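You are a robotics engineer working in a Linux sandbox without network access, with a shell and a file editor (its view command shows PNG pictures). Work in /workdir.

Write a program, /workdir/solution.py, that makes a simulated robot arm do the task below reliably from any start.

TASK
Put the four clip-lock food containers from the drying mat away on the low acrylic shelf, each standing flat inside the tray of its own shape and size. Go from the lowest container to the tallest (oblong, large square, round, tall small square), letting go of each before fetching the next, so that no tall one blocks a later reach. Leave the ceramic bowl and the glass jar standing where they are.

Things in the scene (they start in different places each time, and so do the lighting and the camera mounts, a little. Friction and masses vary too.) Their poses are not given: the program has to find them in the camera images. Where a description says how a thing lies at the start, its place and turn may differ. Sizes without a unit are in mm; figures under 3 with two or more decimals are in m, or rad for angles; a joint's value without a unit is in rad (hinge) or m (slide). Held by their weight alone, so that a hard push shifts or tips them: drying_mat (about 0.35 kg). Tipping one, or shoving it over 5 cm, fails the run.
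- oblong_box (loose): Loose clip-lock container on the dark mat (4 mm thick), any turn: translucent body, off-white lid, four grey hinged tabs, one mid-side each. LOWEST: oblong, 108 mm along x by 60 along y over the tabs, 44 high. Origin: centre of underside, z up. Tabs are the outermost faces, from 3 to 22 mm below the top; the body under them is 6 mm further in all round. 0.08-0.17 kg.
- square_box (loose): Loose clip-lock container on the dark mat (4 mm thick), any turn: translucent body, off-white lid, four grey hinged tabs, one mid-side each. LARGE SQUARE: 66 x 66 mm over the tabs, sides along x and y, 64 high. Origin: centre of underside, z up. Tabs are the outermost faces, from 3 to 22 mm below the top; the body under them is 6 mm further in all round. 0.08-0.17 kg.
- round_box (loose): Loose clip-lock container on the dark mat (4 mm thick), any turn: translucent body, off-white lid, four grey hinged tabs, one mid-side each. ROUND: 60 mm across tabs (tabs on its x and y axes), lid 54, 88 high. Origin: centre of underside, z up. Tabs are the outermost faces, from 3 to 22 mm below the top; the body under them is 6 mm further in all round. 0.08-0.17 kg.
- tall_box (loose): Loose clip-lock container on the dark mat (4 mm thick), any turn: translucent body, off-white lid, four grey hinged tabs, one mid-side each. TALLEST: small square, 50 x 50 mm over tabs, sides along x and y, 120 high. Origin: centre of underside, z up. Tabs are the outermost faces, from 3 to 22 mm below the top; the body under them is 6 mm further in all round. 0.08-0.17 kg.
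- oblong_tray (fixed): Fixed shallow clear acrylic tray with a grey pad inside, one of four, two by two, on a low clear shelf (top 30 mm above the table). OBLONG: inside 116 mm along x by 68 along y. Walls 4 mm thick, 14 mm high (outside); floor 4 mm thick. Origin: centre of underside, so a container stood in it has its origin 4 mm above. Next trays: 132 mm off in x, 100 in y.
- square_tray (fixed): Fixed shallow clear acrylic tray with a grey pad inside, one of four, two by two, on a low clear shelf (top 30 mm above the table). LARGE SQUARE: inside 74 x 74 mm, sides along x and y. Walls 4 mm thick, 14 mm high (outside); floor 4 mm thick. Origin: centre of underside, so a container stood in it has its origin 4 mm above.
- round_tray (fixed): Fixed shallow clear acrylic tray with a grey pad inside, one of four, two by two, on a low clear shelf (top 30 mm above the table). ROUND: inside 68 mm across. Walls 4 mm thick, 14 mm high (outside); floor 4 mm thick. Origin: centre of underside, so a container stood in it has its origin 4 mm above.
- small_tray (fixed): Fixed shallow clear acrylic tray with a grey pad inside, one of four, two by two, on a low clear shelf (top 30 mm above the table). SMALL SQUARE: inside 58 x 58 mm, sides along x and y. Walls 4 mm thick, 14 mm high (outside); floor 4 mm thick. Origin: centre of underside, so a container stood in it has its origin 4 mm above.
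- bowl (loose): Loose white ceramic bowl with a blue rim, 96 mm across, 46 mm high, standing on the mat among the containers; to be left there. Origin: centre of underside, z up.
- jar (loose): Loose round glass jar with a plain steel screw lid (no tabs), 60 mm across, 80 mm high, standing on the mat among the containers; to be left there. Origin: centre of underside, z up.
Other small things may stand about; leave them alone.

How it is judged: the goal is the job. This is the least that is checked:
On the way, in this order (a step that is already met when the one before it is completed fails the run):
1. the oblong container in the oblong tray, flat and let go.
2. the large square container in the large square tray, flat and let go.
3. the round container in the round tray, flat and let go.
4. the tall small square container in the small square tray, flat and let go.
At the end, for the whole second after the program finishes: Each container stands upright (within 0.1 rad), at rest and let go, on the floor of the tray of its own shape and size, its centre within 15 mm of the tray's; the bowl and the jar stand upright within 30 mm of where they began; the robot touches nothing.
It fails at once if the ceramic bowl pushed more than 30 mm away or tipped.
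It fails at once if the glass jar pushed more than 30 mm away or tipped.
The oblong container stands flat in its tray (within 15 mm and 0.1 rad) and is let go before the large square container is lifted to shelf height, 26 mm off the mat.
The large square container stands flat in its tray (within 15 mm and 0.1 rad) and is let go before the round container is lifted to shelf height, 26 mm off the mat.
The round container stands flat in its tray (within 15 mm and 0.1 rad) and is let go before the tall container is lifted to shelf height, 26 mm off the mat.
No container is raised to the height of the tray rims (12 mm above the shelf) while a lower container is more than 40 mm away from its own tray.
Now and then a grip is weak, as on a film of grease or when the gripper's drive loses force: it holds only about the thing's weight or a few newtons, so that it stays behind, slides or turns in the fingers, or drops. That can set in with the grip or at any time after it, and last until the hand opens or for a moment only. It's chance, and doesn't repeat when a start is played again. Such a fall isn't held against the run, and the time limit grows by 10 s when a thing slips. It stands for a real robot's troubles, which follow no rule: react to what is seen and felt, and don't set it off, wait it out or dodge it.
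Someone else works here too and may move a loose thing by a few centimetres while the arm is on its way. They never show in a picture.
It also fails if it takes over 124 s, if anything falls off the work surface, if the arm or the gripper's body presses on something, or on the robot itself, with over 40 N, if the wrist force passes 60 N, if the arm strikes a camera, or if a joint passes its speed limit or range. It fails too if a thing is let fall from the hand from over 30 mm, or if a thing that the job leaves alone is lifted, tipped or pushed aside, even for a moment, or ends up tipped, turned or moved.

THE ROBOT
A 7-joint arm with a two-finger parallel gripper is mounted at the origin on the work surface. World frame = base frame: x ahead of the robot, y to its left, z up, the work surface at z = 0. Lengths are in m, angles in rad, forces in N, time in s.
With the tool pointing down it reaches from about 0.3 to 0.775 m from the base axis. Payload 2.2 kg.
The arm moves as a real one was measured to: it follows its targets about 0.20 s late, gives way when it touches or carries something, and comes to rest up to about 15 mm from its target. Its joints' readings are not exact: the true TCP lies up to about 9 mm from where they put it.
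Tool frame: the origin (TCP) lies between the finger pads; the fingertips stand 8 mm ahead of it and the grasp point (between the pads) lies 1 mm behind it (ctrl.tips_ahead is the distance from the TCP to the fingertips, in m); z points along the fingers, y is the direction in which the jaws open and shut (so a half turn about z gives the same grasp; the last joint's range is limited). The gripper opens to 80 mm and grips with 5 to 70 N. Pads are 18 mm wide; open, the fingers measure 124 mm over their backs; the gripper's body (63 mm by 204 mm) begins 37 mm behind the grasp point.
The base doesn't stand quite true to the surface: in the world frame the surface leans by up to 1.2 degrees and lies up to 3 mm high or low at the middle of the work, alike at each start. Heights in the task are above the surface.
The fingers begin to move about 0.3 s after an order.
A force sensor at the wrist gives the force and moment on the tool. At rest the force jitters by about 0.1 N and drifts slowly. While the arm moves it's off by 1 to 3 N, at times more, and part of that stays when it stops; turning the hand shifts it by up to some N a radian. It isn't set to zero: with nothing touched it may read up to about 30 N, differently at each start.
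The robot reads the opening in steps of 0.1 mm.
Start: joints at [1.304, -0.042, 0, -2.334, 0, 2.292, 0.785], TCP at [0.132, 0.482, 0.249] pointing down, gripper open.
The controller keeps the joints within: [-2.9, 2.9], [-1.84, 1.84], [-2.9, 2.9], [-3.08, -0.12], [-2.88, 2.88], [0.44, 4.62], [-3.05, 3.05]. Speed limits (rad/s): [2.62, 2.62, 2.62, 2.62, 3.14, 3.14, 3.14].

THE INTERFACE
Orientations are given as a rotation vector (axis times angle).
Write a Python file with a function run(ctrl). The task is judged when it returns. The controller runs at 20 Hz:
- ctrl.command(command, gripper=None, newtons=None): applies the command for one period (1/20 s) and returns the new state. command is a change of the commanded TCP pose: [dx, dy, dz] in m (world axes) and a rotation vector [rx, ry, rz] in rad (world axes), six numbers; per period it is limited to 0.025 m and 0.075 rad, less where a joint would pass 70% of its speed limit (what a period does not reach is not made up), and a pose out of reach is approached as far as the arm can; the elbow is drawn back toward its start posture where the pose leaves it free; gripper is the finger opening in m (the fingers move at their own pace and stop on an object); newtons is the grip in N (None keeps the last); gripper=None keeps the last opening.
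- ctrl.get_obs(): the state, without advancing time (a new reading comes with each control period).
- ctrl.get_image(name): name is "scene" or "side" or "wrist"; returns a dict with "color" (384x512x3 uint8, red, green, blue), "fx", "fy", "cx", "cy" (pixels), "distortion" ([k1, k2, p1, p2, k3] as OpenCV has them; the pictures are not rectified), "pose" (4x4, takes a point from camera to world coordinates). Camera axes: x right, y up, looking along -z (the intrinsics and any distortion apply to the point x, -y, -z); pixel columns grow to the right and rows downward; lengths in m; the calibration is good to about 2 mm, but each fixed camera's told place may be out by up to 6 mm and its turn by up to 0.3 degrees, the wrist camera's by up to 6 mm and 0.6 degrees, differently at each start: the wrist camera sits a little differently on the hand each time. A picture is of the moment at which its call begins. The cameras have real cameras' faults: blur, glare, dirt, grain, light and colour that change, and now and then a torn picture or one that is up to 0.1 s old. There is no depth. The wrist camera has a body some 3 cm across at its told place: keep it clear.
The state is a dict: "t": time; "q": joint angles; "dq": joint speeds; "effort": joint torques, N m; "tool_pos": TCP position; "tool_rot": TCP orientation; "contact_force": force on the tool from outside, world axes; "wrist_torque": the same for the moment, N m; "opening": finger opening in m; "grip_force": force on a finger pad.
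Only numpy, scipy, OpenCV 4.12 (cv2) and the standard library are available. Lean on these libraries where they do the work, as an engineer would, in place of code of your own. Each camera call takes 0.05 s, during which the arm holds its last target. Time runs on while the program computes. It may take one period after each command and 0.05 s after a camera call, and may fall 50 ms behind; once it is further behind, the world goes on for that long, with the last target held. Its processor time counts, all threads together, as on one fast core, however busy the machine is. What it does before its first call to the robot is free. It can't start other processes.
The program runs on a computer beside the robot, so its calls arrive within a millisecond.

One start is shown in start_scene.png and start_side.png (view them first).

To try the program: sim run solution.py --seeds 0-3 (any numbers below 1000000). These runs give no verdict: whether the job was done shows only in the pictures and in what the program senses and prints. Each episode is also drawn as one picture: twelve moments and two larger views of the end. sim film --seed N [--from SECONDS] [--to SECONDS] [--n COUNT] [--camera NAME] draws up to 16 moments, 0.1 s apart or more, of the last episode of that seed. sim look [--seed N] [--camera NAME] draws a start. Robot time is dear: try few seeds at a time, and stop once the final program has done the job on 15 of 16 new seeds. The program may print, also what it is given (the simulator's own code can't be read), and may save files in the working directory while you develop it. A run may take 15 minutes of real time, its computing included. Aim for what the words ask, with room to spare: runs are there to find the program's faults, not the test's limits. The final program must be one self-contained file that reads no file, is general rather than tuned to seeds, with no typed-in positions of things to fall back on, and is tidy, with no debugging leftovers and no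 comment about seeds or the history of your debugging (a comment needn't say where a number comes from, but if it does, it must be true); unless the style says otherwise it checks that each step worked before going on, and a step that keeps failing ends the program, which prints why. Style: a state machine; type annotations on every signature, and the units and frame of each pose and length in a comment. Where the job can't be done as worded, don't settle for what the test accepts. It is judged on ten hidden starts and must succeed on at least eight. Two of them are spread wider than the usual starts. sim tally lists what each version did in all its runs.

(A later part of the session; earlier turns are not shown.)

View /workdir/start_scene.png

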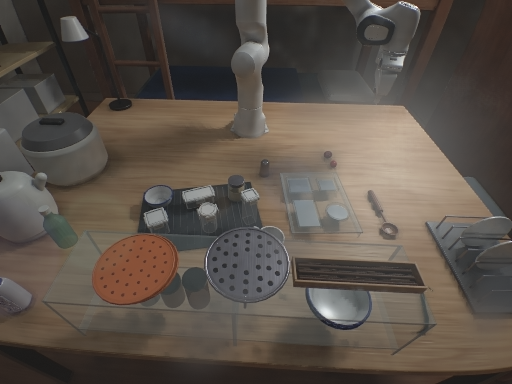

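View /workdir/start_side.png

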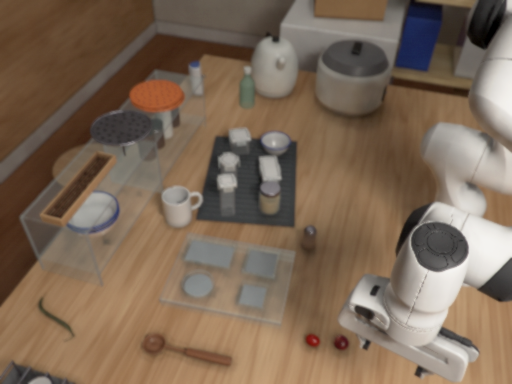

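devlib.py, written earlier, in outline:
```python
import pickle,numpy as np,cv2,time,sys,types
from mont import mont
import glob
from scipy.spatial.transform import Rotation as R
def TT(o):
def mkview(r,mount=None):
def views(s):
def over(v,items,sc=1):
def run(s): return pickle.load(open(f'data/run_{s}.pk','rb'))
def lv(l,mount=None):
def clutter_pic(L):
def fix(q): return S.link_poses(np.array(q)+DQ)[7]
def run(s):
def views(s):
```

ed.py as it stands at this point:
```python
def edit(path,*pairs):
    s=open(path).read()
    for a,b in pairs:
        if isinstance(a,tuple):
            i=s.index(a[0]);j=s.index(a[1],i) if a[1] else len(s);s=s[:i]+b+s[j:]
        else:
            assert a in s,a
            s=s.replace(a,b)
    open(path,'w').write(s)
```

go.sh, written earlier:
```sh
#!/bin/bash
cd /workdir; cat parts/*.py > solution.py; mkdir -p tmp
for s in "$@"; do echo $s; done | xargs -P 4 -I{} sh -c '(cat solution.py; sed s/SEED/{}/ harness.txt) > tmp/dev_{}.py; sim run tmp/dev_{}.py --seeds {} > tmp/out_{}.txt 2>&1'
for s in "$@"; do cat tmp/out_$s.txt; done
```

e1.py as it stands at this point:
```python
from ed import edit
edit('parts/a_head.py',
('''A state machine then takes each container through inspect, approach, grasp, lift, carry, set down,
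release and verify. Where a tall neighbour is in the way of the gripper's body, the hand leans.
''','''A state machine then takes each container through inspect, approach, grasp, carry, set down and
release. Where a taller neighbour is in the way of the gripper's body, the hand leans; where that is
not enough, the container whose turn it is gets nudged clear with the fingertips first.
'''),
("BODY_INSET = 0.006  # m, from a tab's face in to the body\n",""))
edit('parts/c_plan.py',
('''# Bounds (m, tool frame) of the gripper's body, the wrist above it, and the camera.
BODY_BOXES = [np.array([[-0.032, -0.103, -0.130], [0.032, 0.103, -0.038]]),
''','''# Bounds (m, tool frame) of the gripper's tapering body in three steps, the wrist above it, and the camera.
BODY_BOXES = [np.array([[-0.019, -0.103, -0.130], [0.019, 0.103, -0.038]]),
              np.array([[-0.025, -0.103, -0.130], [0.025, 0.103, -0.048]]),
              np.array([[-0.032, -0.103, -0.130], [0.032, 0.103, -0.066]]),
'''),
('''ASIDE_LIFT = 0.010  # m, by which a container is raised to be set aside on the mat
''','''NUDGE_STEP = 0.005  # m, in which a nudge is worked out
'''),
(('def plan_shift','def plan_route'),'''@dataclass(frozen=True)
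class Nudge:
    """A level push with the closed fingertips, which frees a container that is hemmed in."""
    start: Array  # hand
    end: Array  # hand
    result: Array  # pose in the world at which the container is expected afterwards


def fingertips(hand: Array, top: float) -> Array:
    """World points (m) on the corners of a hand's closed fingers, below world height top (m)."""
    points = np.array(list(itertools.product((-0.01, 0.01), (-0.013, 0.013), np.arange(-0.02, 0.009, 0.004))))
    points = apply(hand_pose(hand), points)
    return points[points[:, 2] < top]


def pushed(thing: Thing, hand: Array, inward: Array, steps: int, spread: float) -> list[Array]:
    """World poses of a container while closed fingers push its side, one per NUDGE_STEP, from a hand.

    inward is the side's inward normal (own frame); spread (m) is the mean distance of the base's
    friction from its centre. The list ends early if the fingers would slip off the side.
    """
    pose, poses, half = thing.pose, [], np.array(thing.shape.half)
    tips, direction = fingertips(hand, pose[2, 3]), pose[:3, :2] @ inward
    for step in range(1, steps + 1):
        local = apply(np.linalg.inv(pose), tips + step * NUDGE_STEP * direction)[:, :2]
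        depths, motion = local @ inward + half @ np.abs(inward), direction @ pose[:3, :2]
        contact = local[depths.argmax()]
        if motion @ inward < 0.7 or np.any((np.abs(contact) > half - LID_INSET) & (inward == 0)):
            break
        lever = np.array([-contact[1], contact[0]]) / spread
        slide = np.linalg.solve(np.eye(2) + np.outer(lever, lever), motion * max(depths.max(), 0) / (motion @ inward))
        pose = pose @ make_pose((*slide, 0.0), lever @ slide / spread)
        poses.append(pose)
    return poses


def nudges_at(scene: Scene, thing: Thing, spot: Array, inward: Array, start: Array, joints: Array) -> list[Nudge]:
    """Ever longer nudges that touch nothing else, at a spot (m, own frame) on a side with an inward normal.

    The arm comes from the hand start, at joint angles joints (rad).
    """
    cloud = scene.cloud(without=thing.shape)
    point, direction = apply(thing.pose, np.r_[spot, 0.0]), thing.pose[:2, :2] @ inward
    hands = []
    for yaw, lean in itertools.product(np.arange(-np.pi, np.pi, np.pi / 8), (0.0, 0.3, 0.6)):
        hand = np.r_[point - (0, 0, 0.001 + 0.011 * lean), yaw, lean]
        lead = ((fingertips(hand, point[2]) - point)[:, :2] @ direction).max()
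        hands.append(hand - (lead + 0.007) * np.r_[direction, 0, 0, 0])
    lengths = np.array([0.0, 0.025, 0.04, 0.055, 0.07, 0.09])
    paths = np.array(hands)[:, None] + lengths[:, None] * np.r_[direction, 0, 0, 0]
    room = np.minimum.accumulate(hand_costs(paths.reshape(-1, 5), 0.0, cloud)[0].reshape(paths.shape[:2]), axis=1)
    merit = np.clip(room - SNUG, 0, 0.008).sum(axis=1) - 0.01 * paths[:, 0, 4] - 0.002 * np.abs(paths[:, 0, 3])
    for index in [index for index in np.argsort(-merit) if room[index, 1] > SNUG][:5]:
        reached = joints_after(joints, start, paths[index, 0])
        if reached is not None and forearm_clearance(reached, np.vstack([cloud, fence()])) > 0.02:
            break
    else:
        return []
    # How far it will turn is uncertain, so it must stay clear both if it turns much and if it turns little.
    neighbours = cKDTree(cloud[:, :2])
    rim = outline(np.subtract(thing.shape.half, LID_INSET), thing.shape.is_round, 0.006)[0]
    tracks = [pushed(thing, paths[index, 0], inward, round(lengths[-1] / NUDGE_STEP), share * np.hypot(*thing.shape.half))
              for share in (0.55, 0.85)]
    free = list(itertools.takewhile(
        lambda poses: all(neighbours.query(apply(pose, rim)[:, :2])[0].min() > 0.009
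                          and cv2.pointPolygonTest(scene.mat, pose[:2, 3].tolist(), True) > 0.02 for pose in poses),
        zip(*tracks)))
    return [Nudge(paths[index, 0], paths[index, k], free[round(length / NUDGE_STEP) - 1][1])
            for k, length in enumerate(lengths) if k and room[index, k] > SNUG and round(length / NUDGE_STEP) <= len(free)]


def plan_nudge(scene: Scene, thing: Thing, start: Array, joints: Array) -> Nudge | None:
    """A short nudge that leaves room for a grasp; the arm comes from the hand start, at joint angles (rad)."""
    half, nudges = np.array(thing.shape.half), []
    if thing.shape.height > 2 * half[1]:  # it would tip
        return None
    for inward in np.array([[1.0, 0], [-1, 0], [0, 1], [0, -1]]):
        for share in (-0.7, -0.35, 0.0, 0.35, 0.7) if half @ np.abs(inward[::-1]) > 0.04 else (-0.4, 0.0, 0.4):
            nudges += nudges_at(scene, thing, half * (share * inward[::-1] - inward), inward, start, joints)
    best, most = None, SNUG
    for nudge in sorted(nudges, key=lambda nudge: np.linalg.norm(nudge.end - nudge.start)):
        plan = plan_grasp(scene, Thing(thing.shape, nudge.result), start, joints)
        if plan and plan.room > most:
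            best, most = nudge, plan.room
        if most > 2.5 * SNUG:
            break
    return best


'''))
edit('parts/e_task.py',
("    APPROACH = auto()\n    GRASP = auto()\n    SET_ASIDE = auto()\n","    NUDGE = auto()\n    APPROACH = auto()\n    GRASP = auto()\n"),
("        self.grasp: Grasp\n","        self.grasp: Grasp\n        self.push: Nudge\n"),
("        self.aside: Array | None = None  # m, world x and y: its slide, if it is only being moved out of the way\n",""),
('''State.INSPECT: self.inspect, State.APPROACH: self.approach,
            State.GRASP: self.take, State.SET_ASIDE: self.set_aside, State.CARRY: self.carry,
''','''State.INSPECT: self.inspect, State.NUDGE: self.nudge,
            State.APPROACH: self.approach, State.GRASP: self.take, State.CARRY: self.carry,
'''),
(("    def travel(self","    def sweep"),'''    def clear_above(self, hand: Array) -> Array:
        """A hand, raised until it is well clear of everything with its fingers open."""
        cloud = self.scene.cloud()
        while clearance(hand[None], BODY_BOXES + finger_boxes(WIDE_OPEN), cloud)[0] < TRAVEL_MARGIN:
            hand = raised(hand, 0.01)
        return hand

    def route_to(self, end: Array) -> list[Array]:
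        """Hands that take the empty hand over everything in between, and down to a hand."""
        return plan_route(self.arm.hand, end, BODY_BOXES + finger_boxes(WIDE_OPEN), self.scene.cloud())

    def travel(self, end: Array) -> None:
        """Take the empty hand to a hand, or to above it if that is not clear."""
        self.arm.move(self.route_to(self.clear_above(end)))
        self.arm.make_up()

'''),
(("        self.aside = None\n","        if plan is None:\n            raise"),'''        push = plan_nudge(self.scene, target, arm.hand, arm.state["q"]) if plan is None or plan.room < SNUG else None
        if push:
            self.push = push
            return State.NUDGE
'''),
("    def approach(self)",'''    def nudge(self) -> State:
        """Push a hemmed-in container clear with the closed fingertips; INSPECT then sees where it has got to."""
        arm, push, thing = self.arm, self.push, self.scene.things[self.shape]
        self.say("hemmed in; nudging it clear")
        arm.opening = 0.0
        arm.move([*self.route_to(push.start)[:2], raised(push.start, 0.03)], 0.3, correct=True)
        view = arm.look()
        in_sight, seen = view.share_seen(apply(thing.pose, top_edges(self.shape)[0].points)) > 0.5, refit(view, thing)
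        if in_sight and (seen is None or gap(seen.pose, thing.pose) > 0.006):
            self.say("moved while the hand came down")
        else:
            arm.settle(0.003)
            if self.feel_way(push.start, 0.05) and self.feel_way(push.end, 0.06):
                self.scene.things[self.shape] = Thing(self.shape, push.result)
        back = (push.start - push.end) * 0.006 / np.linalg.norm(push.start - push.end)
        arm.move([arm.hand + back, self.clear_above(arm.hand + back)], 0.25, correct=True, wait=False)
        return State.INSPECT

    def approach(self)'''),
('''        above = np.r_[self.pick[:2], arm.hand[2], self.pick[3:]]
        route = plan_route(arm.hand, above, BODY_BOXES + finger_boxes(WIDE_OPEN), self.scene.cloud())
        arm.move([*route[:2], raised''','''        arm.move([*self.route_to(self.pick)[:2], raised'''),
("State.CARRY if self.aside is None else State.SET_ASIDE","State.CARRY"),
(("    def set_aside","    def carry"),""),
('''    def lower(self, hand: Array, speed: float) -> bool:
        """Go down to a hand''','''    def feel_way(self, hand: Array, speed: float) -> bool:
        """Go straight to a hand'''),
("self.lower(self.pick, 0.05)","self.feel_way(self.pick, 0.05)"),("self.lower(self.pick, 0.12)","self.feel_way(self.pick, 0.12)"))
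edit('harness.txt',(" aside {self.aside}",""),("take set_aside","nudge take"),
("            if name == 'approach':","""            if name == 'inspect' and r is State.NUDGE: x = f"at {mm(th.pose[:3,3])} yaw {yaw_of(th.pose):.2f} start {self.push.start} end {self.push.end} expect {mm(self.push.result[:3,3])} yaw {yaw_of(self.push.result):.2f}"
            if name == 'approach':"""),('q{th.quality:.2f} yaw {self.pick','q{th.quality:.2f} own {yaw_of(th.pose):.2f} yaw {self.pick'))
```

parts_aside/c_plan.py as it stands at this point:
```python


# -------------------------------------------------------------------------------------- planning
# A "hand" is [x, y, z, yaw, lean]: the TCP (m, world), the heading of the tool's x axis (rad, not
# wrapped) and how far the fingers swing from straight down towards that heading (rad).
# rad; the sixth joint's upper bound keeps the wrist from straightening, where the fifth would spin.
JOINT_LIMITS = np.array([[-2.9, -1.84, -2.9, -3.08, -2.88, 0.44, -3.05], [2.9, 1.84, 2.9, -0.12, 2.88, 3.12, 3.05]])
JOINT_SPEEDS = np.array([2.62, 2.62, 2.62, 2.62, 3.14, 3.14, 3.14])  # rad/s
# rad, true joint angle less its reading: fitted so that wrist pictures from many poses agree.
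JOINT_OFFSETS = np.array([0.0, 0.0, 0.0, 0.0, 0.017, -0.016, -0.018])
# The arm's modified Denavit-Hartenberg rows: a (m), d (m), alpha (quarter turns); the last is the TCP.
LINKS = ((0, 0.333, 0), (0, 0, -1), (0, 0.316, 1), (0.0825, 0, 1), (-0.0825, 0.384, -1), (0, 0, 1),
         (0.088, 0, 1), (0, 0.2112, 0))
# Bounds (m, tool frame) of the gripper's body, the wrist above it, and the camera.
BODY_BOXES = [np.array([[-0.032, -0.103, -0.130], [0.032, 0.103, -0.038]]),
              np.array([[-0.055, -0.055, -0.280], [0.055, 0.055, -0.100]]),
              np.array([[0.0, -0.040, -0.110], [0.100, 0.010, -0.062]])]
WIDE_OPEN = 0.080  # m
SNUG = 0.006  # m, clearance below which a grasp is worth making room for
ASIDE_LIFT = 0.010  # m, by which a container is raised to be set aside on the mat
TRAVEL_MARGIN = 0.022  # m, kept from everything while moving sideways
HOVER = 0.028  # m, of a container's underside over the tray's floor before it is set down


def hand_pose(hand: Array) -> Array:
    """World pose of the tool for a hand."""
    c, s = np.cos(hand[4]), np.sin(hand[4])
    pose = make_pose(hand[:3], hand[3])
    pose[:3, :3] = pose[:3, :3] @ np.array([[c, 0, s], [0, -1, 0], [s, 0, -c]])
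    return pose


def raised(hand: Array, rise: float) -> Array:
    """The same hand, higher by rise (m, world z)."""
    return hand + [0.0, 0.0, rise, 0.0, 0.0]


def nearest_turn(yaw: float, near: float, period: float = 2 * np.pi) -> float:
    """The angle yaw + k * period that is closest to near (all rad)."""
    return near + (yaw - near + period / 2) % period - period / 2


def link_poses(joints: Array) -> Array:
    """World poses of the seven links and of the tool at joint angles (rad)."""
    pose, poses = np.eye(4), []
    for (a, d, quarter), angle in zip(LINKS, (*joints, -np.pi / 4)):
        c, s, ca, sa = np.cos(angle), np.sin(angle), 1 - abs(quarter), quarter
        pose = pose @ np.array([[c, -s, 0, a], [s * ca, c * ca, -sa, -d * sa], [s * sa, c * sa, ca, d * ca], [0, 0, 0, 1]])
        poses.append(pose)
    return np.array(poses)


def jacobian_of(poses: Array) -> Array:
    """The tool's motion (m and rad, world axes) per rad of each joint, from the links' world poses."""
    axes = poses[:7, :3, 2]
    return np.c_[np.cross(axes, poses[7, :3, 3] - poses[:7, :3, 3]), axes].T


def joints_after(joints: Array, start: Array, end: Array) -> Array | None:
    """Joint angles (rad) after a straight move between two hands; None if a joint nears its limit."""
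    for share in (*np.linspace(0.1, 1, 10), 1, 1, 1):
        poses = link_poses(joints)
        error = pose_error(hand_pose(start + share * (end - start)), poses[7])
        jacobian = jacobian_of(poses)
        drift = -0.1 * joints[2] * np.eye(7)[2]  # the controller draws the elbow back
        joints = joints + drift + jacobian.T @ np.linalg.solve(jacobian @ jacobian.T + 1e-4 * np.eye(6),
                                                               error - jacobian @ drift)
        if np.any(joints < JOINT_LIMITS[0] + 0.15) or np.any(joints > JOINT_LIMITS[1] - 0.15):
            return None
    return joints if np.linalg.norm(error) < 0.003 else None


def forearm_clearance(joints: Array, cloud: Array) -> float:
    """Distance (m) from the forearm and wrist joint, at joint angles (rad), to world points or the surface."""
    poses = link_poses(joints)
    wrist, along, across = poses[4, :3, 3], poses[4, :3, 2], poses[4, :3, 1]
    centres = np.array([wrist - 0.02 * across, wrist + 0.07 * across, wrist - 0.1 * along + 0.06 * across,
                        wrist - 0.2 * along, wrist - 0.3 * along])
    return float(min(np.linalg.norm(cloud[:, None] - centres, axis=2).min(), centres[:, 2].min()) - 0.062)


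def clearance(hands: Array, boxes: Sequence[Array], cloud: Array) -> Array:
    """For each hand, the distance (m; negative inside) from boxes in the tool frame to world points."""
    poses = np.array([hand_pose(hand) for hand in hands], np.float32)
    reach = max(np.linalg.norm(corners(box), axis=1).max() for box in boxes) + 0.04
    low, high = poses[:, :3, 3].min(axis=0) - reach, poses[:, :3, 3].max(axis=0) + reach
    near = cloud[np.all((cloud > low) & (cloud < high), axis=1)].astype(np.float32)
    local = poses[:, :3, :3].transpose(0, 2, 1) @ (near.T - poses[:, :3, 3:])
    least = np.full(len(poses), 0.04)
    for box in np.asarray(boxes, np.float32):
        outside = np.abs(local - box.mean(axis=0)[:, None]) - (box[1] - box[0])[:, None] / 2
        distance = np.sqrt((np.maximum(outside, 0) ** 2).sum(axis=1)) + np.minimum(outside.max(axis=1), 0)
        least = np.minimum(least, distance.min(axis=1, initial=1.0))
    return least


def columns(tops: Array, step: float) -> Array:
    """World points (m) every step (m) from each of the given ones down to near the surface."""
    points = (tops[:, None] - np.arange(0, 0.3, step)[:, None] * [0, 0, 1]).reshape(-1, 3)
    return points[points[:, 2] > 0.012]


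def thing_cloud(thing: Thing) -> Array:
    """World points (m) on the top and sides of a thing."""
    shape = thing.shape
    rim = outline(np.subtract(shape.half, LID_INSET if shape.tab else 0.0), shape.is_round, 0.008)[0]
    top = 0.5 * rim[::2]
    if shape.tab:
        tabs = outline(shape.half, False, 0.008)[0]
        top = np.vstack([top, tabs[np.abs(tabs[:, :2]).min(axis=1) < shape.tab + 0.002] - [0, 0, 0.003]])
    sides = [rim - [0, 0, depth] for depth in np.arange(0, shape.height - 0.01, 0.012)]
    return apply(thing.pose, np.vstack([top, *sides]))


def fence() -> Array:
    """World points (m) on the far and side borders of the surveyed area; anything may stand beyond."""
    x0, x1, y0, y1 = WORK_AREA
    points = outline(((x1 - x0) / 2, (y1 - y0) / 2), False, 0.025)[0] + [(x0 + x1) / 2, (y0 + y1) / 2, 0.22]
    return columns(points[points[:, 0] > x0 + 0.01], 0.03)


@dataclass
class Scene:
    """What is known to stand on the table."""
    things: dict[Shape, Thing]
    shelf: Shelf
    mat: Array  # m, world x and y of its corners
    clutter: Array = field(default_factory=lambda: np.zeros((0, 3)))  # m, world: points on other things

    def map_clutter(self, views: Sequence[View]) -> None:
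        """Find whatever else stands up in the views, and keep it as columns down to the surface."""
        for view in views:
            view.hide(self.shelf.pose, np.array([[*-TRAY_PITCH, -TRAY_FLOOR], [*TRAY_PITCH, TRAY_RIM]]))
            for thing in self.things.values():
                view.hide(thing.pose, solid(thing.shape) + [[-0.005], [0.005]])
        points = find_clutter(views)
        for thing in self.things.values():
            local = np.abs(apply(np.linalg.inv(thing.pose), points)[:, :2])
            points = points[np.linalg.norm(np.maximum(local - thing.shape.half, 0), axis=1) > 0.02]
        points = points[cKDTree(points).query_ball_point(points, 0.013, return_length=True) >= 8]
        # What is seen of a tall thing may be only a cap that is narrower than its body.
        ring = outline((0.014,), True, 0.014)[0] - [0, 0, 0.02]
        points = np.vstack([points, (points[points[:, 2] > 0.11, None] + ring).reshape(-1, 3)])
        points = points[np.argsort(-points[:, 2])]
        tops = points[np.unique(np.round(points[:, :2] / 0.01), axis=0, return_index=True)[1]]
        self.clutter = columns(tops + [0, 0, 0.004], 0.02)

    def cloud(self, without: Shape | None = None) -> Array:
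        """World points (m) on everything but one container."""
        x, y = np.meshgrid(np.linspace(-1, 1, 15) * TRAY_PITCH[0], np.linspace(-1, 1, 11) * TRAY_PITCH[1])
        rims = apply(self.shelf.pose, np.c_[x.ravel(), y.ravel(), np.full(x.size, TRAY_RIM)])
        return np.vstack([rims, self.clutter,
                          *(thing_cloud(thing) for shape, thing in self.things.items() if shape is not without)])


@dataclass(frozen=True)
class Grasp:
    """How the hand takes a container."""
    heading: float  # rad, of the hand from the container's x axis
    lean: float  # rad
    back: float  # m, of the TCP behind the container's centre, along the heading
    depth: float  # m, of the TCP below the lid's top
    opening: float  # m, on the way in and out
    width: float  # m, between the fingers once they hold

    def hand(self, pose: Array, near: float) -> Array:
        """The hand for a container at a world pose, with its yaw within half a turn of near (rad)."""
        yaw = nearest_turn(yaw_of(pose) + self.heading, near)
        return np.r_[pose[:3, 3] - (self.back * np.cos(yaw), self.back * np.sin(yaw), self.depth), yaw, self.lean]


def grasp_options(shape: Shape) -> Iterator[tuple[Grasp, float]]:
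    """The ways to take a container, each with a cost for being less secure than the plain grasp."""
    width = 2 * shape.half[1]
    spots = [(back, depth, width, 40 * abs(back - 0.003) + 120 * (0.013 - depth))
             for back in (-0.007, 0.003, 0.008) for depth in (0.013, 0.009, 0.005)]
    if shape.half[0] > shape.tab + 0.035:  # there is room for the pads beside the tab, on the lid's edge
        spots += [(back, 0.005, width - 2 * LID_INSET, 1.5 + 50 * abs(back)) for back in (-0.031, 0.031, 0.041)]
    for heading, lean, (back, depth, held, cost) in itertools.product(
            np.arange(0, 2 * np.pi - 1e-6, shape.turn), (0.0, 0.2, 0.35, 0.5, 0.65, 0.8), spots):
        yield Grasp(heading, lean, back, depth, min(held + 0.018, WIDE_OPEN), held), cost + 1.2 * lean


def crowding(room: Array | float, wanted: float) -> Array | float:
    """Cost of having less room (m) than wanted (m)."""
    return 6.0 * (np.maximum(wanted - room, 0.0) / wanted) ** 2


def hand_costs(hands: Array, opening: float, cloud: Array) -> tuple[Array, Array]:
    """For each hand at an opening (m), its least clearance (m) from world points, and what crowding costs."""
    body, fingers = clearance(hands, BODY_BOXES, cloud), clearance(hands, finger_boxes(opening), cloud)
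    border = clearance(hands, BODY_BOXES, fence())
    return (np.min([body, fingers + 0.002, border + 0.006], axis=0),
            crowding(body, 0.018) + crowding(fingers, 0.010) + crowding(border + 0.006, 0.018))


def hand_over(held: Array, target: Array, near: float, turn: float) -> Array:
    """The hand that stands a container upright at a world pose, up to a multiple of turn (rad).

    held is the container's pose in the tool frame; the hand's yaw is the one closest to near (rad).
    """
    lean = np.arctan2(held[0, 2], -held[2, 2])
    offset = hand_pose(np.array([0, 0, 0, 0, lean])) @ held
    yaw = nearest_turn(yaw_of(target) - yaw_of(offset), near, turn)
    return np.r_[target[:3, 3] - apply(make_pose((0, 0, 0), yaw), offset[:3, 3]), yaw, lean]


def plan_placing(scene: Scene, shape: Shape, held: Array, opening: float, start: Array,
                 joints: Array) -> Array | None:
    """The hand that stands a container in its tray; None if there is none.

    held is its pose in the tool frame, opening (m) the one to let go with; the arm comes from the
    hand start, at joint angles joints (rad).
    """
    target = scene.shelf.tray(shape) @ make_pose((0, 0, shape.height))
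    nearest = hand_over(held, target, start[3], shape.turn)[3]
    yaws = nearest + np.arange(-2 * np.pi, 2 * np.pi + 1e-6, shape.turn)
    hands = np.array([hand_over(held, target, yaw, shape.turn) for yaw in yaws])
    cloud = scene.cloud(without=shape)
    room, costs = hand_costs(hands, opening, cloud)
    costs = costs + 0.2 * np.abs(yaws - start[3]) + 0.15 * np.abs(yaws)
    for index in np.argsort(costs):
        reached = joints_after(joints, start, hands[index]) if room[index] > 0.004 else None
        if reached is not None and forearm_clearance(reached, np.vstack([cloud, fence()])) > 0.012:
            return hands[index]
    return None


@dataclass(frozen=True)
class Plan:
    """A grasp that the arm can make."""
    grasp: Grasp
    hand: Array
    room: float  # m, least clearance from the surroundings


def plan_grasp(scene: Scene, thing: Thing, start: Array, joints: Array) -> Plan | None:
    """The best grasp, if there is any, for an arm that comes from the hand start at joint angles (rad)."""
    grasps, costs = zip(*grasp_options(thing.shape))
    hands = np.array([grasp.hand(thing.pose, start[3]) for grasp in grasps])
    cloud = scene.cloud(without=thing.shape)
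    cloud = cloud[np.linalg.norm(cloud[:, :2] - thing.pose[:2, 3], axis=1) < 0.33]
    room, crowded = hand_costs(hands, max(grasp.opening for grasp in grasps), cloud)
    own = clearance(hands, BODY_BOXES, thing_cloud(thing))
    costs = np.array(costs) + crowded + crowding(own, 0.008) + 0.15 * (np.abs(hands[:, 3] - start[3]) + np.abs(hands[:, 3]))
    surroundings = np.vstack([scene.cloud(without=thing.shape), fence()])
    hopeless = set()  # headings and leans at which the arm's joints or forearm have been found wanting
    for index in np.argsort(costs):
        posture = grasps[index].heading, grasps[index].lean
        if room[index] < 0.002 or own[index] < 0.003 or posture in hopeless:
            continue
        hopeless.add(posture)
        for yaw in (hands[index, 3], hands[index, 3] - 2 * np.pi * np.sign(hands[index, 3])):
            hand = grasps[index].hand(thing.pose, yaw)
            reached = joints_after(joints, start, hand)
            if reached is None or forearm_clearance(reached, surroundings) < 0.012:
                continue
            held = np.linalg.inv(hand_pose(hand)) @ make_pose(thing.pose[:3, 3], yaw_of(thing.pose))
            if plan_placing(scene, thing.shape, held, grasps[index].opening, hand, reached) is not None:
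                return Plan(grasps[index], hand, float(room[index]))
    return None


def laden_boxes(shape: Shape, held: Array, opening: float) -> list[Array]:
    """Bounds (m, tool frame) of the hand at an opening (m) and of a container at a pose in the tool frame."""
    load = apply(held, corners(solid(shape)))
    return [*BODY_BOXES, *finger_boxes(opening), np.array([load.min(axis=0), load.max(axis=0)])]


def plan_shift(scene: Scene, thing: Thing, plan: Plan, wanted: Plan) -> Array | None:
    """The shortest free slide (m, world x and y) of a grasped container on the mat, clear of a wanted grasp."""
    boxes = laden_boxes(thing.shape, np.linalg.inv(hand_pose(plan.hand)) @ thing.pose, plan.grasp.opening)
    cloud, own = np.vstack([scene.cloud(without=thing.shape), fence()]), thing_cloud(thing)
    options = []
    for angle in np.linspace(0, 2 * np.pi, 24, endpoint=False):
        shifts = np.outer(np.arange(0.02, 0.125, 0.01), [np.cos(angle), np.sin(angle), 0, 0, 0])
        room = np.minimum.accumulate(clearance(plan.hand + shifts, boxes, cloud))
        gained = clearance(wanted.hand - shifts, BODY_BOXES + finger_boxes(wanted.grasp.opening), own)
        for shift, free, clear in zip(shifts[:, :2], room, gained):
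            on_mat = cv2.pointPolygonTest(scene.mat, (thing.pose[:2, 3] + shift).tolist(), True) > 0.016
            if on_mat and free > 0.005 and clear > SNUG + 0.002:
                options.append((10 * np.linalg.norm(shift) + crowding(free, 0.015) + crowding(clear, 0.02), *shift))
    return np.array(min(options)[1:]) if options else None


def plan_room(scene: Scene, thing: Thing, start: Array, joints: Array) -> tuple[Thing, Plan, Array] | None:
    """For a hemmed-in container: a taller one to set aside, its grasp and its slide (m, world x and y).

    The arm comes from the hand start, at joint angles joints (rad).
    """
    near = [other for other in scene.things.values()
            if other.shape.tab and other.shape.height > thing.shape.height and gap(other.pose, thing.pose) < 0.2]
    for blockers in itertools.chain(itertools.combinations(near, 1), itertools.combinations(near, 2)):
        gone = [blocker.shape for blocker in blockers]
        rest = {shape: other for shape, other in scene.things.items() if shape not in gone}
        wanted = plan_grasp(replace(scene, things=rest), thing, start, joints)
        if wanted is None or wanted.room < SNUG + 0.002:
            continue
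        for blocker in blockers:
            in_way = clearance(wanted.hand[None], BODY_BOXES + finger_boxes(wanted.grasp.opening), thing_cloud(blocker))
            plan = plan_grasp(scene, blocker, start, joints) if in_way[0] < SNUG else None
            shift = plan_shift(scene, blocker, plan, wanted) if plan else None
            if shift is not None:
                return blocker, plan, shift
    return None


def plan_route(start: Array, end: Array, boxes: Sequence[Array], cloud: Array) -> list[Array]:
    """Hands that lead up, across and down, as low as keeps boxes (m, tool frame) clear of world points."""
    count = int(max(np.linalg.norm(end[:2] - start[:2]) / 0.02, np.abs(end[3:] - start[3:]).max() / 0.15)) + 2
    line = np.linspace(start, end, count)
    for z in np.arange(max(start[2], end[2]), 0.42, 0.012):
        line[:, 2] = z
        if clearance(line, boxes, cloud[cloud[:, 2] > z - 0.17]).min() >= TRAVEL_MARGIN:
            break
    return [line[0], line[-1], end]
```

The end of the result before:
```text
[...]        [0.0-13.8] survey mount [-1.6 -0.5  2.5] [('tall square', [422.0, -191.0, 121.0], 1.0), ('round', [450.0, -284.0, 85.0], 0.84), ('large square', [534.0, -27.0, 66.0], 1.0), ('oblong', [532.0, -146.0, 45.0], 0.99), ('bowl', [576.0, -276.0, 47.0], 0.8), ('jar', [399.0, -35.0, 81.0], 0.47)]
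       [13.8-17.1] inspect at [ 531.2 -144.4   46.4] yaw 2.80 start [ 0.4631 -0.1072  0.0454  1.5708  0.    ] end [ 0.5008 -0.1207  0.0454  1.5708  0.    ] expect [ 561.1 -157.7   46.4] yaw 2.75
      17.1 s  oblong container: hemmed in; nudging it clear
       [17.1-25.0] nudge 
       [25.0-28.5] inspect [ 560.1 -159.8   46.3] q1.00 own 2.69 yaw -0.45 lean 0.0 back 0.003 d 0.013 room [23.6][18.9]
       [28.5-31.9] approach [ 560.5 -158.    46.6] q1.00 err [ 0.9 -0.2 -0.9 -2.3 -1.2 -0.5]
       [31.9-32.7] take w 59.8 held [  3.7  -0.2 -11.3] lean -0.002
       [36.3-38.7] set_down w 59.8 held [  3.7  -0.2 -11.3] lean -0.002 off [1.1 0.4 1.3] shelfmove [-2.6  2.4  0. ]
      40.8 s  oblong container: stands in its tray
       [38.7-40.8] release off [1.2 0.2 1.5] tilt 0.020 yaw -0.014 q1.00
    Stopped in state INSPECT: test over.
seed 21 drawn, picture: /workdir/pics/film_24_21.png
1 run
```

```bash
cd /workdir && cat dev13.py; python3 dev13.py 0 1 2 3 6 9 20 21 s4 s10 | cut -c1-200
```

View /workdir/m.png

```text
from devlib import *
out=[]
for s in sys.argv[1:]:
    V=survey(s[1:] if s[0]=='s' else int(s))
    sf=S.find_shelf(V);th,mat=S.find_things(V)
    print(s,sf.pose[:3,3],[round(a.quality,2) for a in th.values()],np.linalg.norm(np.diff(mat[:3],axis=0),axis=1))
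    th={k:a for k,a in th.items() if a}
    F=[S.fit_model([v],sf.edges(),sf.pose,(.02,.02,.02,.001,.001,.1),(.008,.005,.003,.002)) for v in V];print('    ',[((S.pose_error(f.pose,sf.pose)*1000)[[0,1,2,5]].round(1).tolist(),round(f.quality,2)) for f in F if f.sight>100])
    S.align_views(V,list(th.values()),sf)
    g=S.Grid.over((.2,.86,-.66,.5),.0018);m=np.exp(S.mosaic(V,'light',g,0.0));m=np.dstack([np.clip(m*130/np.median(m),0,255).astype('u1')]*3)
    sc=S.Scene(th,sf,mat);sc.map_clutter(V);P=sc.clutter
    for p in P[np.argsort(P[:,2])]:
        c=cv2.applyColorMap(np.uint8([[min(255,p[2]/.24*255)]]),cv2.COLORMAP_JET)[0,0,::-1]
        cv2.circle(m,(int((p[0]-g.x)/g.step),int((p[1]-g.y)/g.step)),2,c.tolist(),-1)
    cv2.polylines(m,[((mat-(g.x,g.y))/g.step).astype('i4')],True,(255,0,0))
    for a in th.values(): cv2.circle(m,tuple(((a.pose[:2,3]-(g.x,g.y))/g.step).astype(int).tolist()),4,(255,0,255),-1)
    out.append(m)
mont(out,'m.png',4)
0 [0.4707 0.326  0.0365] [0.99, 0.9, 1.0, 1.0, 0.9, 0.65] [0.3919 0.2724]
     [([0.1, -1.0, -3.4, -0.9], 0.55), ([0.1, 0.1, 0.4, -1.8], 0.61), ([-1.7, 2.7, -3.9, -2.6], 0.63)]
1 [0.4517 0.2638 0.0351] [0.94, 0.88, 1.0, 0.98, 0.68, 0.65] [0.3962 0.2762]
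     [([-0.0, -0.3, -0.6, 3.0], 0.62), ([-0.0, 0.2, -1.0, -1.4], 0.64)]
2 [0.5515 0.217  0.0337] [1.0, 0.92, 0.95, 1.0, 0.6, 0.61] [0.2715 0.3918]
     [([0.5, -0.8, -1.2, 2.7], 0.63), ([0.2, 0.6, -2.1, 2.7], 0.64), ([-0.5, 1.2, -3.0, 3.4], 0.66)]
3 [0.5175 0.2283 0.0356] [0.95, 0.89, 0.98, 1.0, 0.79, 0.74] [0.3932 0.2732]
     [([0.4, -1.1, -3.5, -0.7], 0.67), ([-0.3, -0.1, -2.2, 1.8], 0.61), ([-0.6, 0.1, 0.3, -1.4], 0.64)]
6 [0.5245 0.3403 0.0347] [1.0, 0.89, 1.0, 1.0, 0.8, 0.52] [0.2735 0.3944]
     [([-0.3, -0.3, 0.4, -2.3], 0.65), ([0.6, -1.4, 4.4, -14.3], 0.44), ([2.4, -7.8, 11.4, 2.7], 0.55)]
9 [0.576  0.2879 0.0347] [1.0, 0.86, 1.0, 0.99, 1.0, 0.57] [0.395  0.2772]
     [([-0.1, -0.4, 0.3, -1.1], 0.63), ([0.3, 0.8, -1.2, 1.9], 0.57), ([0.5, -0.8, 0.2, -6.7], 0.58)]
20 [0.5199 0.1278 0.0331] [1.0, 0.85, 1.0, 1.0, 0.85, 0.66] [0.2742 0.3945]
     [([0.8, -1.6, -2.9, 4.0], 0.78), ([0.2, -0.1, -0.6, -0.3], 0.75), ([0.8, 1.7, -2.6, -0.7], 0.61), ([-0.3, -0.1, 1.0, -1.8], 0.53), ([-0.0, -0.3, 0.5, 1.7], 0.63)]
21 [0.5342 0.3268 0.0345] [1.0, 0.84, 1.0, 0.99, 0.78, 0.46] [0.3931 0.2732]
     [([0.1, -0.3, -0.6, -1.5], 0.65), ([-0.5, 1.5, -2.4, -1.3], 0.52), ([-2.3, 4.5, -9.7, 4.0], 0.63)]
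s4 [0.5874 0.1719 0.034 ] [1.0, 0.84, 0.99, 0.97, 0.9, 0.64] [0.3915 0.2705]
     [([0.8, -1.0, -2.5, 5.3], 0.74), ([0.1, 0.1, 1.7, -4.0], 0.62), ([-0.5, -2.0, 4.6, -7.5], 0.59)]
s10 [0.442  0.3165 0.0354] [1.0, 0.88, 0.98, 0.97, 0.54, 0.67] [0.2731 0.3927]
     [([-0.2, -0.1, -0.6, -0.7], 0.68), ([0.5, 0.3, 3.0, -7.9], 0.64)]
```

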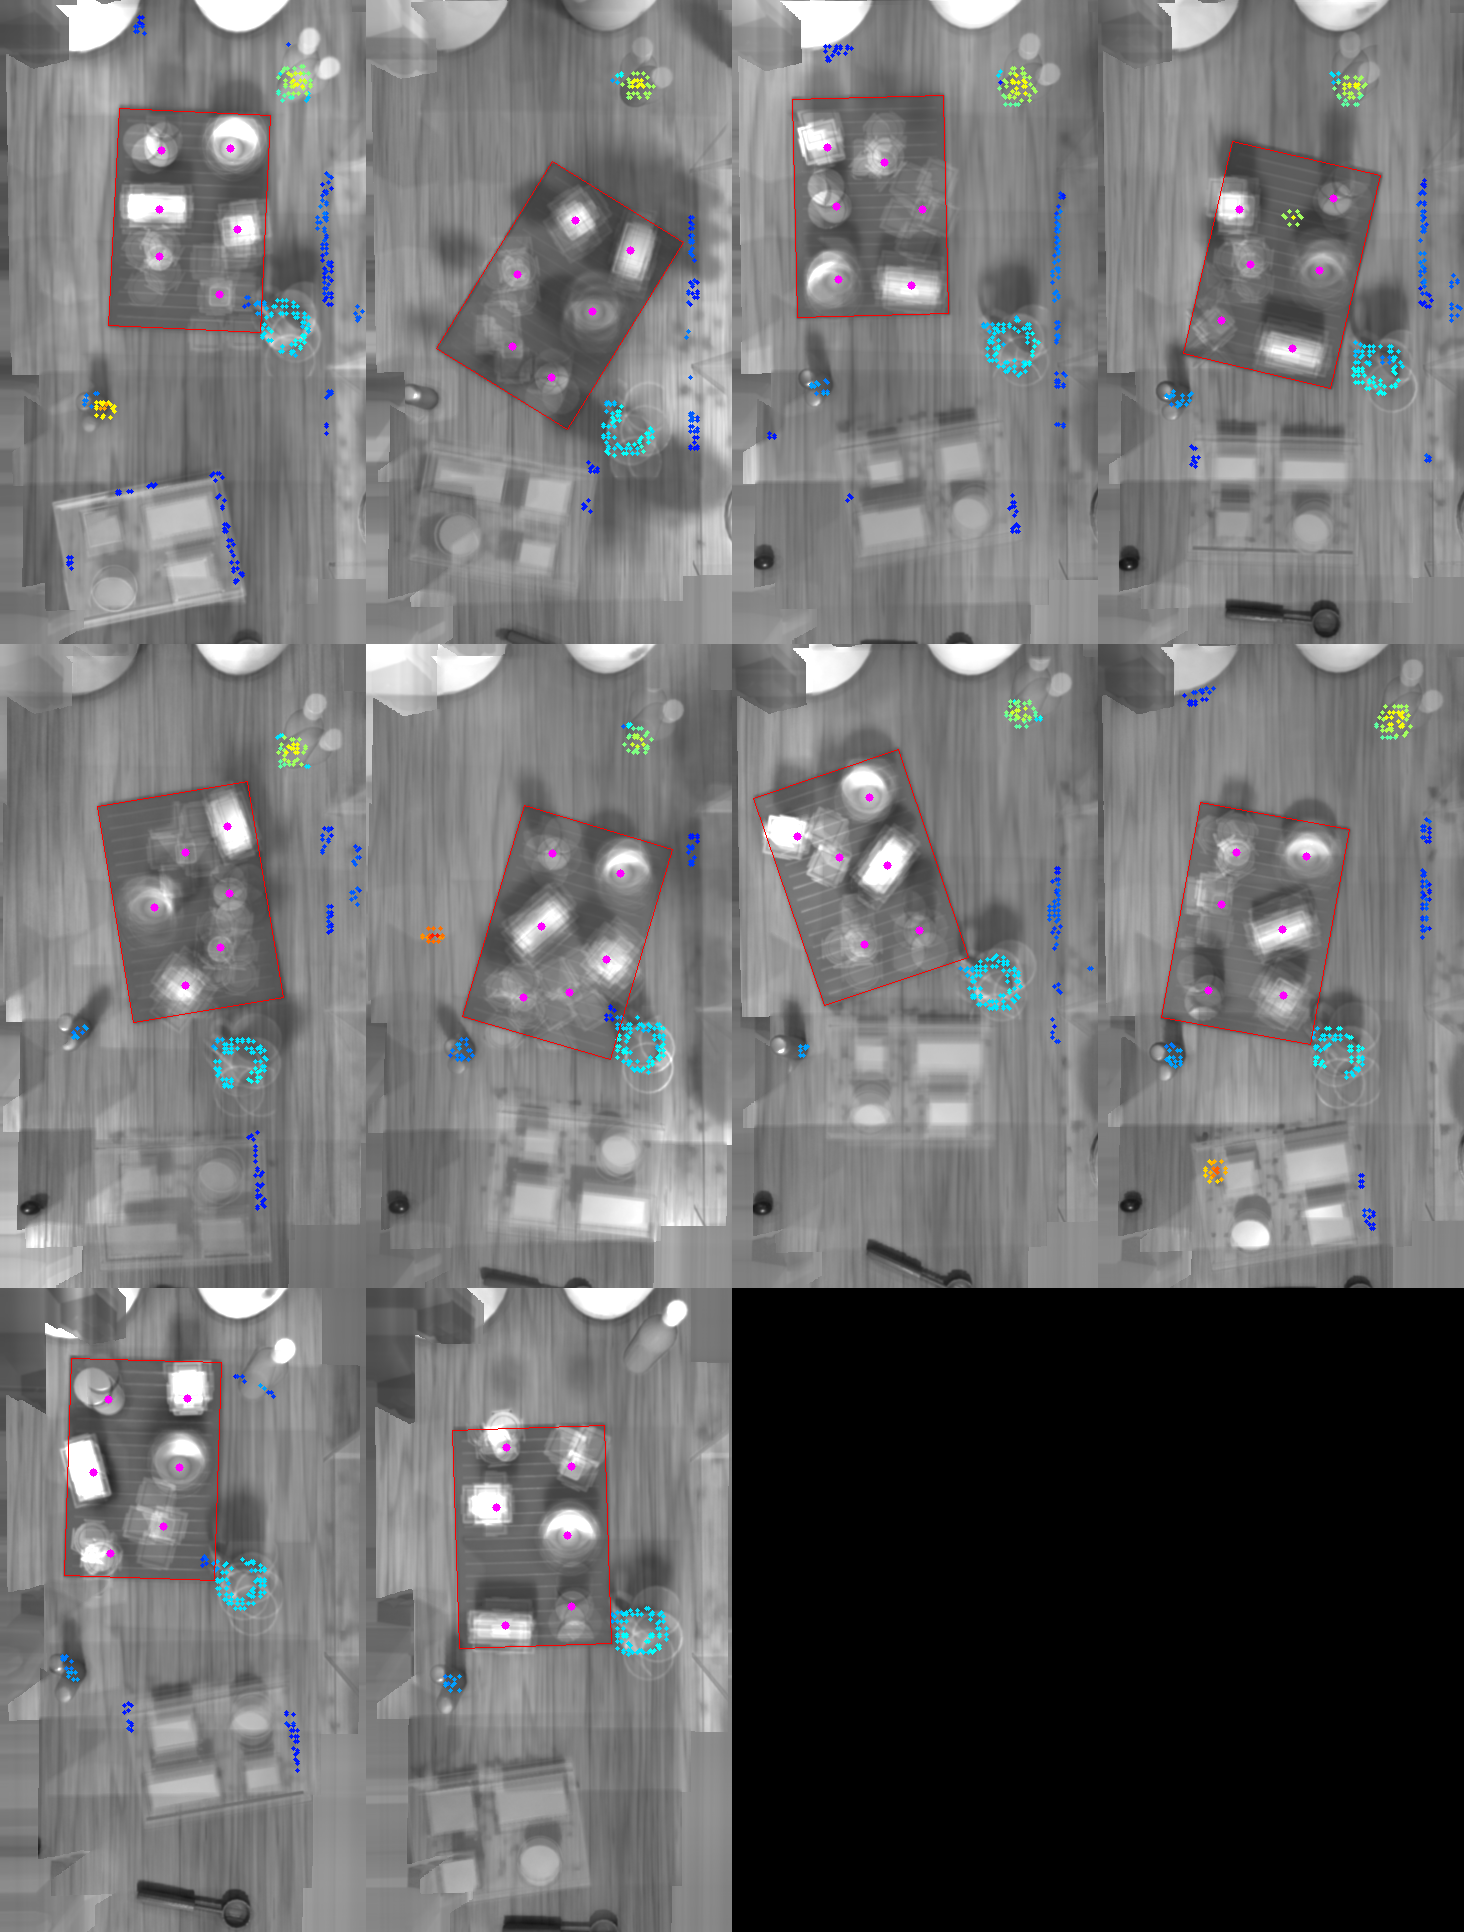

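```bash
cd /workdir && cat > dev29.py <<'E'
from devlib import *
from scipy.sparse.csgraph import connected_components
for s in sys.argv[1:]:
    V=survey(int(s))
    sf=S.find_shelf(V);th,mat=S.find_things(V);S.align_views(V,list(th.values()),sf)
    R=[];f=S.find_clutter
    S.find_clutter=lambda v:(R.append(f(v)),R[0])[1]
    sc=S.Scene(th,sf,mat);sc.map_clutter(V);S.find_clutter=f;P=R[0]
    kd=S.cKDTree(P);P=P[kd.query_ball_point(P,.013,return_length=True)>=8];kd=S.cKDTree(P)
    n,l=connected_components(kd.sparse_distance_matrix(kd,.015))
    print(s,[(int((l==k).sum()),(P[l==k].max(0)*1e3).round().astype(int).tolist(),int(sum(v.share_seen(P[l==k])>.5 for v in V))) for k in range(n) if P[l==k][:,2].max()>.07])
E
python3 dev29.py 0 1 2 3 6 9 20 21
```

```text
0 [(266, [756, -20, 88], 4), (10, [712, -520, 80], 2), (15, [756, -480, 80], 2), (59, [748, -492, 144], 2), (10, [392, 80, 168], 2)]
1 [(42, [668, -508, 88], 3), (255, [716, 160, 96], 5), (35, [704, -496, 144], 2)]
2 [(16, [688, -520, 88], 2), (325, [752, 16, 88], 4), (58, [732, -484, 144], 2)]
3 [(24, [640, -508, 80], 3), (291, [748, 48, 88], 3), (43, [668, -484, 144], 2), (3, [552, -268, 144], 4)]
6 [(14, [504, -60, 72], 4), (282, [680, 136, 88], 5), (27, [716, -472, 88], 2), (10, [756, -436, 80], 2), (9, [608, -148, 96], 2), (43, [736, -448, 144], 2)]
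9 [(4, [608, -120, 72], 3), (342, [740, 112, 88], 3), (17, [680, -504, 88], 2), (22, [700, -476, 136], 2), (12, [328, -128, 200], 2)]
20 [(351, [724, 0, 88], 4), (19, [712, -548, 88], 2), (13, [756, -520, 88], 2), (40, [736, -524, 136], 2)]
21 [(69, [352, 100, 72], 2), (12, [760, -500, 80], 2), (248, [676, 124, 96], 5), (3, [716, -536, 88], 2), (16, [728, -504, 128], 2), (51, [748, -508, 152], 2), (8, [416, 296, 184], 2)]
```

```bash
cd /workdir && cat > e2.py <<'E'
from ed import edit
edit('parts/c_plan.py',
('''        points = points[cKDTree(points).query_ball_point(points, 0.013, return_length=True) >= 8]
''','''        points = points[np.any(np.abs(apply(np.linalg.inv(self.shelf.pose), points)[:, :2]) > TRAY_PITCH, axis=1)]
        # Chance matches come in small groups; high up, where fewer views overlap, in larger ones.
        points = points[cKDTree(points).query_ball_point(points, 0.013, return_length=True) >= 8]
        points = points[(cKDTree(points).query_ball_point(points, 0.025, return_length=True) >= 15) | (points[:, 2] < 0.11)]
'''))
E
python3 e2.py; ./go.sh 30 31 32 33 | grep -v -e ' take ' -e ' approach '
```

```text
seed 30: ran (77.83 s, 2.03 s of it while the program computed)
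  peaks (forces smoothed over 0.04 s; joint_speed as a share of its limit): {'wrist_N': 5.95, 'joint_speed': 0.51}
  printed:
       [0.0-13.8] survey mount [ 4.5 -0.4 -1.2] [('tall square', [572.0, -198.0, 120.0], 1.0), ('round', [553.0, -89.0, 87.0], 0.85), ('large square', [458.0, -144.0, 65.0], 1.0), ('oblong', [451.0, -248.0, 47.0], 1.0), ('bowl', [476.0, -380.0, 47.0], 0.77), ('jar', [595.0, -376.0, 81.0], 0.53)]
       [13.8-17.4] inspect [ 449.  -250.5   45.2] q1.00 own 2.87 yaw -0.27 lean 0.0 back 0.003 d 0.005 room [11.3][7.4]
       [25.3-27.1] set_down w 59.7 held [ 3.5 -0.3 -5.4] lean 0.002 off [ 1.7 -0.6  2. ] shelfmove [-3.9  1.6  0. ]
      29.2 s  oblong container: stands in its tray
       [27.1-29.2] release off [ 2.4 -0.3  1.6] tilt 0.009 yaw -0.003 q1.00
       [29.2-33.7] inspect [ 455.2 -146.3   66. ] q1.00 own 1.20 yaw 2.77 lean 0.0 back 0.003 d 0.013 room [16.4][31.5]
       [41.7-43.7] set_down w 65.7 held [  0.9   0.3 -10.7] lean 0.002 off [ 0.7  0.2 -0.3] shelfmove [-5.3 -1.1  0. ]
      45.8 s  large square container: stands in its tray
       [43.7-45.8] release off [0.7 2.  0.7] tilt 0.016 yaw -0.000 q1.00
       [45.8-48.0] inspect [550.4 -91.9  87.6] q0.96 own 0.15 yaw 1.72 lean 0.0 back 0.003 d 0.013 room [20.6][28.9]
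       [55.8-57.7] set_down w 59.8 held [  1.6   0.3 -13.2] lean 0.004 off [ 0.2 -0.7 -0. ] shelfmove [-5.9 -4.   0. ]
      59.8 s  round container: stands in its tray
       [57.7-59.8] release off [ 0.4 -0.6 -0.9] tilt 0.006 yaw 0.006 q0.88
       [59.8-62.5] inspect [ 569.3 -199.5  118.9] q1.00 own 1.42 yaw 1.42 lean 0.0 back 0.003 d 0.013 room [40.][40.]
       [69.2-71.2] set_down w 49.7 held [  0.3   0.4 -12.6] lean 0.008 off [ 1.9  0.1 -0.2] shelfmove [-3.3 -2.6  0. ]
      73.2 s  tall square container: stands in its tray
       [71.2-73.2] release off [1.8 1.4 0.1] tilt 0.014 yaw -0.005 q1.00
       [73.2-76.4] review 
    Done: all four containers stand in their trays.
seed 30 drawn, picture: /workdir/pics/film_29_30.png
1 run
seed 31: ran (89.47 s, 2.07 s of it while the program computed)
  peaks (forces smoothed over 0.04 s; joint_speed as a share of its limit): {'wrist_N': 6.51, 'joint_speed': 0.56}
  printed:
       [0.0-13.8] survey mount [-2.7 -5.   1.4] [('tall square', [505.0, -22.0, 120.0], 1.0), ('round', [601.0, -59.0, 88.0], 0.9), ('large square', [429.0, -64.0, 65.0], 0.96), ('oblong', [551.0, -269.0, 44.0], 1.0), ('bowl', [690.0, -196.0, 46.0], 0.85), ('jar', [507.0, -157.0, 80.0], 0.64)]
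       [13.8-17.5] inspect [ 550.4 -267.2   45.9] q1.00 own 2.19 yaw -0.95 lean 0.0 back 0.003 d 0.013 room [24.9][40.]
       [26.1-28.4] set_down w 59.8 held [  4.4  -0.6 -12.5] lean -0.002 off [1.1 0.7 2. ] shelfmove [-1.2  3.2  0. ]
      30.5 s  oblong container: stands in its tray
       [28.4-30.5] release off [1.1 0.7 2.2] tilt 0.002 yaw 0.007 q1.00
       [30.5-36.1] inspect [429.5 -60.2  67.4] q1.00 own 0.57 yaw 0.57 lean 0.35 back 0.008 d 0.013 room [13.3][30.5]
       [49.7-51.9] set_down w 65.7 held [11.1 -0.1 -9.7] lean 0.294 off [-1.7 -1.4  4.8] shelfmove [-1.2  3.2  0. ]
      54.0 s  large square container: stands in its tray
       [51.9-54.0] release off [ 0.6 -1.1  2.8] tilt 0.014 yaw 0.006 q1.00
       [54.0-56.6] inspect [603.  -56.5  87.9] q0.97 own 1.25 yaw -0.33 lean 0.0 back 0.003 d 0.013 room [35.6][40.]
       [67.9-69.8] set_down w 59.8 held [  3.9   0.2 -12.5] lean -0.000 off [ 1.1 -1.1  0.3] shelfmove [-1.6  3.1  0. ]
      71.9 s  round container: stands in its tray
       [69.8-71.9] release off [ 1.8 -2.4 -0.2] tilt 0.006 yaw 0.032 q0.87
       [71.9-74.4] inspect [505.  -21.2 121.8] q1.00 own 0.67 yaw 0.67 lean 0.0 back 0.003 d 0.013 room [40.][40.]
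       [82.1-83.9] set_down w 49.7 held [  2.6  -0.7 -13. ] lean -0.000 off [ 1.1 -0.4  3.1] shelfmove [-1.6  3.1  0. ]
      85.9 s  tall square container: stands in its tray
       [83.9-85.9] release off [ 1.4 -3.2  2. ] tilt 0.006 yaw 0.002 q0.90
       [85.9-88.0] review 
    Done: all four containers stand in their trays.
seed 31 drawn, picture: /workdir/pics/film_30_31.png
1 run
seed 32: ran (96.72 s, 3.27 s of it while the program computed)
  peaks (forces smoothed over 0.04 s; joint_speed as a share of its limit): {'wrist_N': 5.57, 'joint_speed': 0.5}
  printed:
       [0.0-13.8] survey mount [-0.1 -0.   3.4] [('tall square', [346.0, -298.0, 120.0], 1.0), ('round', [460.0, -286.0, 85.0], 0.83), ('large square', [531.0, -208.0, 64.0], 1.0), ('oblong', [421.0, -400.0, 44.0], 1.0), ('bowl', [418.0, -157.0, 46.0], 0.74), ('jar', [304.0, -390.0, 80.0], 0.58)]
       [13.8-17.8] inspect at [ 421.1 -401.2   44.9] yaw 0.07 start [ 0.4553 -0.3474  0.0406  1.9635  0.3   ] end [ 0.459  -0.4023  0.0406  1.9635  0.3   ] expect [ 416.2 -437.7   44.9] yaw -0.30
      17.8 s  oblong container: hemmed in; nudging it clear
       [17.8-26.4] nudge 
       [26.4-30.3] inspect [ 414.6 -430.2   45.3] q1.00 own -0.44 yaw -0.44 lean 0.0 back 0.003 d 0.013 room [13.5][40.]
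       [39.1-41.0] set_down w 59.8 held [  4.3  -0.1 -12.1] lean -0.001 off [ 1.1 -0.   0.5] shelfmove [-1.4 -0.9  0. ]
      43.1 s  oblong container: stands in its tray
       [41.0-43.1] release off [1.4 0.4 1.3] tilt 0.018 yaw -0.010 q1.00
       [43.1-45.9] inspect [ 530.9 -208.9   64.6] q1.00 own 1.17 yaw 1.17 lean 0.0 back 0.003 d 0.013 room [40.][20.5]
      54.9 s  large square container: has shifted in the fingers
       [54.8-56.8] set_down w 65.5 held [ 2.6  0.1 -5.4] lean -0.004 off [-0.3  0.   0.4] shelfmove [-1.4 -0.9  0. ]
      58.9 s  large square container: stands in its tray
       [56.8-58.9] release off [ 1. -0.  1.] tilt 0.007 yaw -0.010 q1.00
       [58.9-63.0] inspect [ 460.3 -287.9   86.7] q0.97 own 0.74 yaw 0.74 lean 0.0 back 0.003 d 0.013 room [37.9][40.]
       [72.8-75.0] set_down w 59.7 held [  1.8   0.3 -12.4] lean 0.003 off [ 0.  -0.4  0.2] shelfmove [-1.4 -0.9  0. ]
      77.1 s  round container: stands in its tray
       [75.0-77.1] release off [-0.4 -1.3 -0.2] tilt 0.007 yaw 0.007 q0.86
       [77.1-81.1] inspect [ 345.9 -300.2  120.2] q1.00 own 0.83 yaw 0.83 lean 0.0 back 0.003 d 0.013 room [40.][40.]
       [89.6-91.4] set_down w 49.7 held [  2.1  -0.2 -12.7] lean 0.001 off [ 1.1 -0.5  1.1] shelfmove [-1.4 -0.9  0. ]
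      93.4 s  tall square container: stands in its tray
       [91.4-93.4] release off [ 2.2 -1.3  1.4] tilt 0.020 yaw -0.029 q1.00
       [93.4-95.3] review 
    Done: all four containers stand in their trays.
seed 32 drawn, picture: /workdir/pics/film_27_32.png
1 run
seed 33: ran (80.2 s, 1.9 s of it while the program computed)
  peaks (forces smoothed over 0.04 s; joint_speed as a share of its limit): {'wrist_N': 6.39, 'joint_speed': 0.56}
  printed:
       [0.0-13.8] survey mount [-4.6 -1.2 -0.7] [('tall square', [537.0, -115.0, 122.0], 1.0), ('round', [454.0, -63.0, 88.0], 0.87), ('large square', [480.0, -191.0, 65.0], 1.0), ('oblong', [407.0, -270.0, 44.0], 1.0), ('bowl', [532.0, -336.0, 46.0], 0.84), ('jar', [569.0, -224.0, 80.0], 0.67)]
       [13.8-17.3] inspect [ 407.5 -271.4   46.2] q1.00 own 0.02 yaw 0.02 lean 0.0 back 0.003 d 0.013 room [16.8][25.]
       [25.6-27.6] set_down w 59.8 held [  2.6   0.1 -11.5] lean 0.002 off [2.  0.6 0.4] shelfmove [-1.4 -1.4  0. ]
      29.7 s  oblong container: stands in its tray
       [27.6-29.7] release off [2.4 0.8 0.5] tilt 0.014 yaw -0.010 q1.00
       [29.7-32.7] inspect [ 479.  -192.1   64.5] q1.00 own 1.05 yaw 1.05 lean 0.8 back 0.008 d 0.013 room [14.1][9.]
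       [41.7-44.0] set_down w 65.7 held [14.5 -0.4 -2.2] lean 0.802 off [ 1.5  0.8 -0.2] shelfmove [-1.1 -1.4  0. ]
      46.0 s  large square container: stands in its tray
       [44.0-46.0] release off [2.8 0.5 0.1] tilt 0.019 yaw 0.004 q1.00
       [46.0-48.2] inspect [453.4 -64.5  89.1] q1.00 own 0.15 yaw 0.15 lean 0.0 back 0.003 d 0.013 room [27.][40.]
       [57.9-60.1] set_down w 59.7 held [  4.6   0.4 -13.2] lean -0.001 off [ 1.6 -0.1  0.6] shelfmove [-1.1 -1.4  0. ]
      62.2 s  round container: stands in its tray
       [60.1-62.2] release off [2.7 0.1 0. ] tilt 0.007 yaw 0.249 q0.78
       [62.2-65.1] inspect [ 535.9 -114.7  121.2] q1.00 own 0.36 yaw 0.36 lean 0.0 back 0.003 d 0.013 room [40.][40.]
       [73.0-74.8] set_down w 49.7 held [  1.8   0.1 -11.6] lean 0.001 off [ 1.7 -0.6  0.8] shelfmove [-1.1 -1.4  0. ]
      76.8 s  tall square container: stands in its tray
       [74.8-76.8] release off [ 3.7 -2.3  1.6] tilt 0.010 yaw -0.021 q1.00
       [76.8-78.8] review 
    Done: all four containers stand in their trays.
seed 33 drawn, picture: /workdir/pics/film_28_33.png
1 run
```

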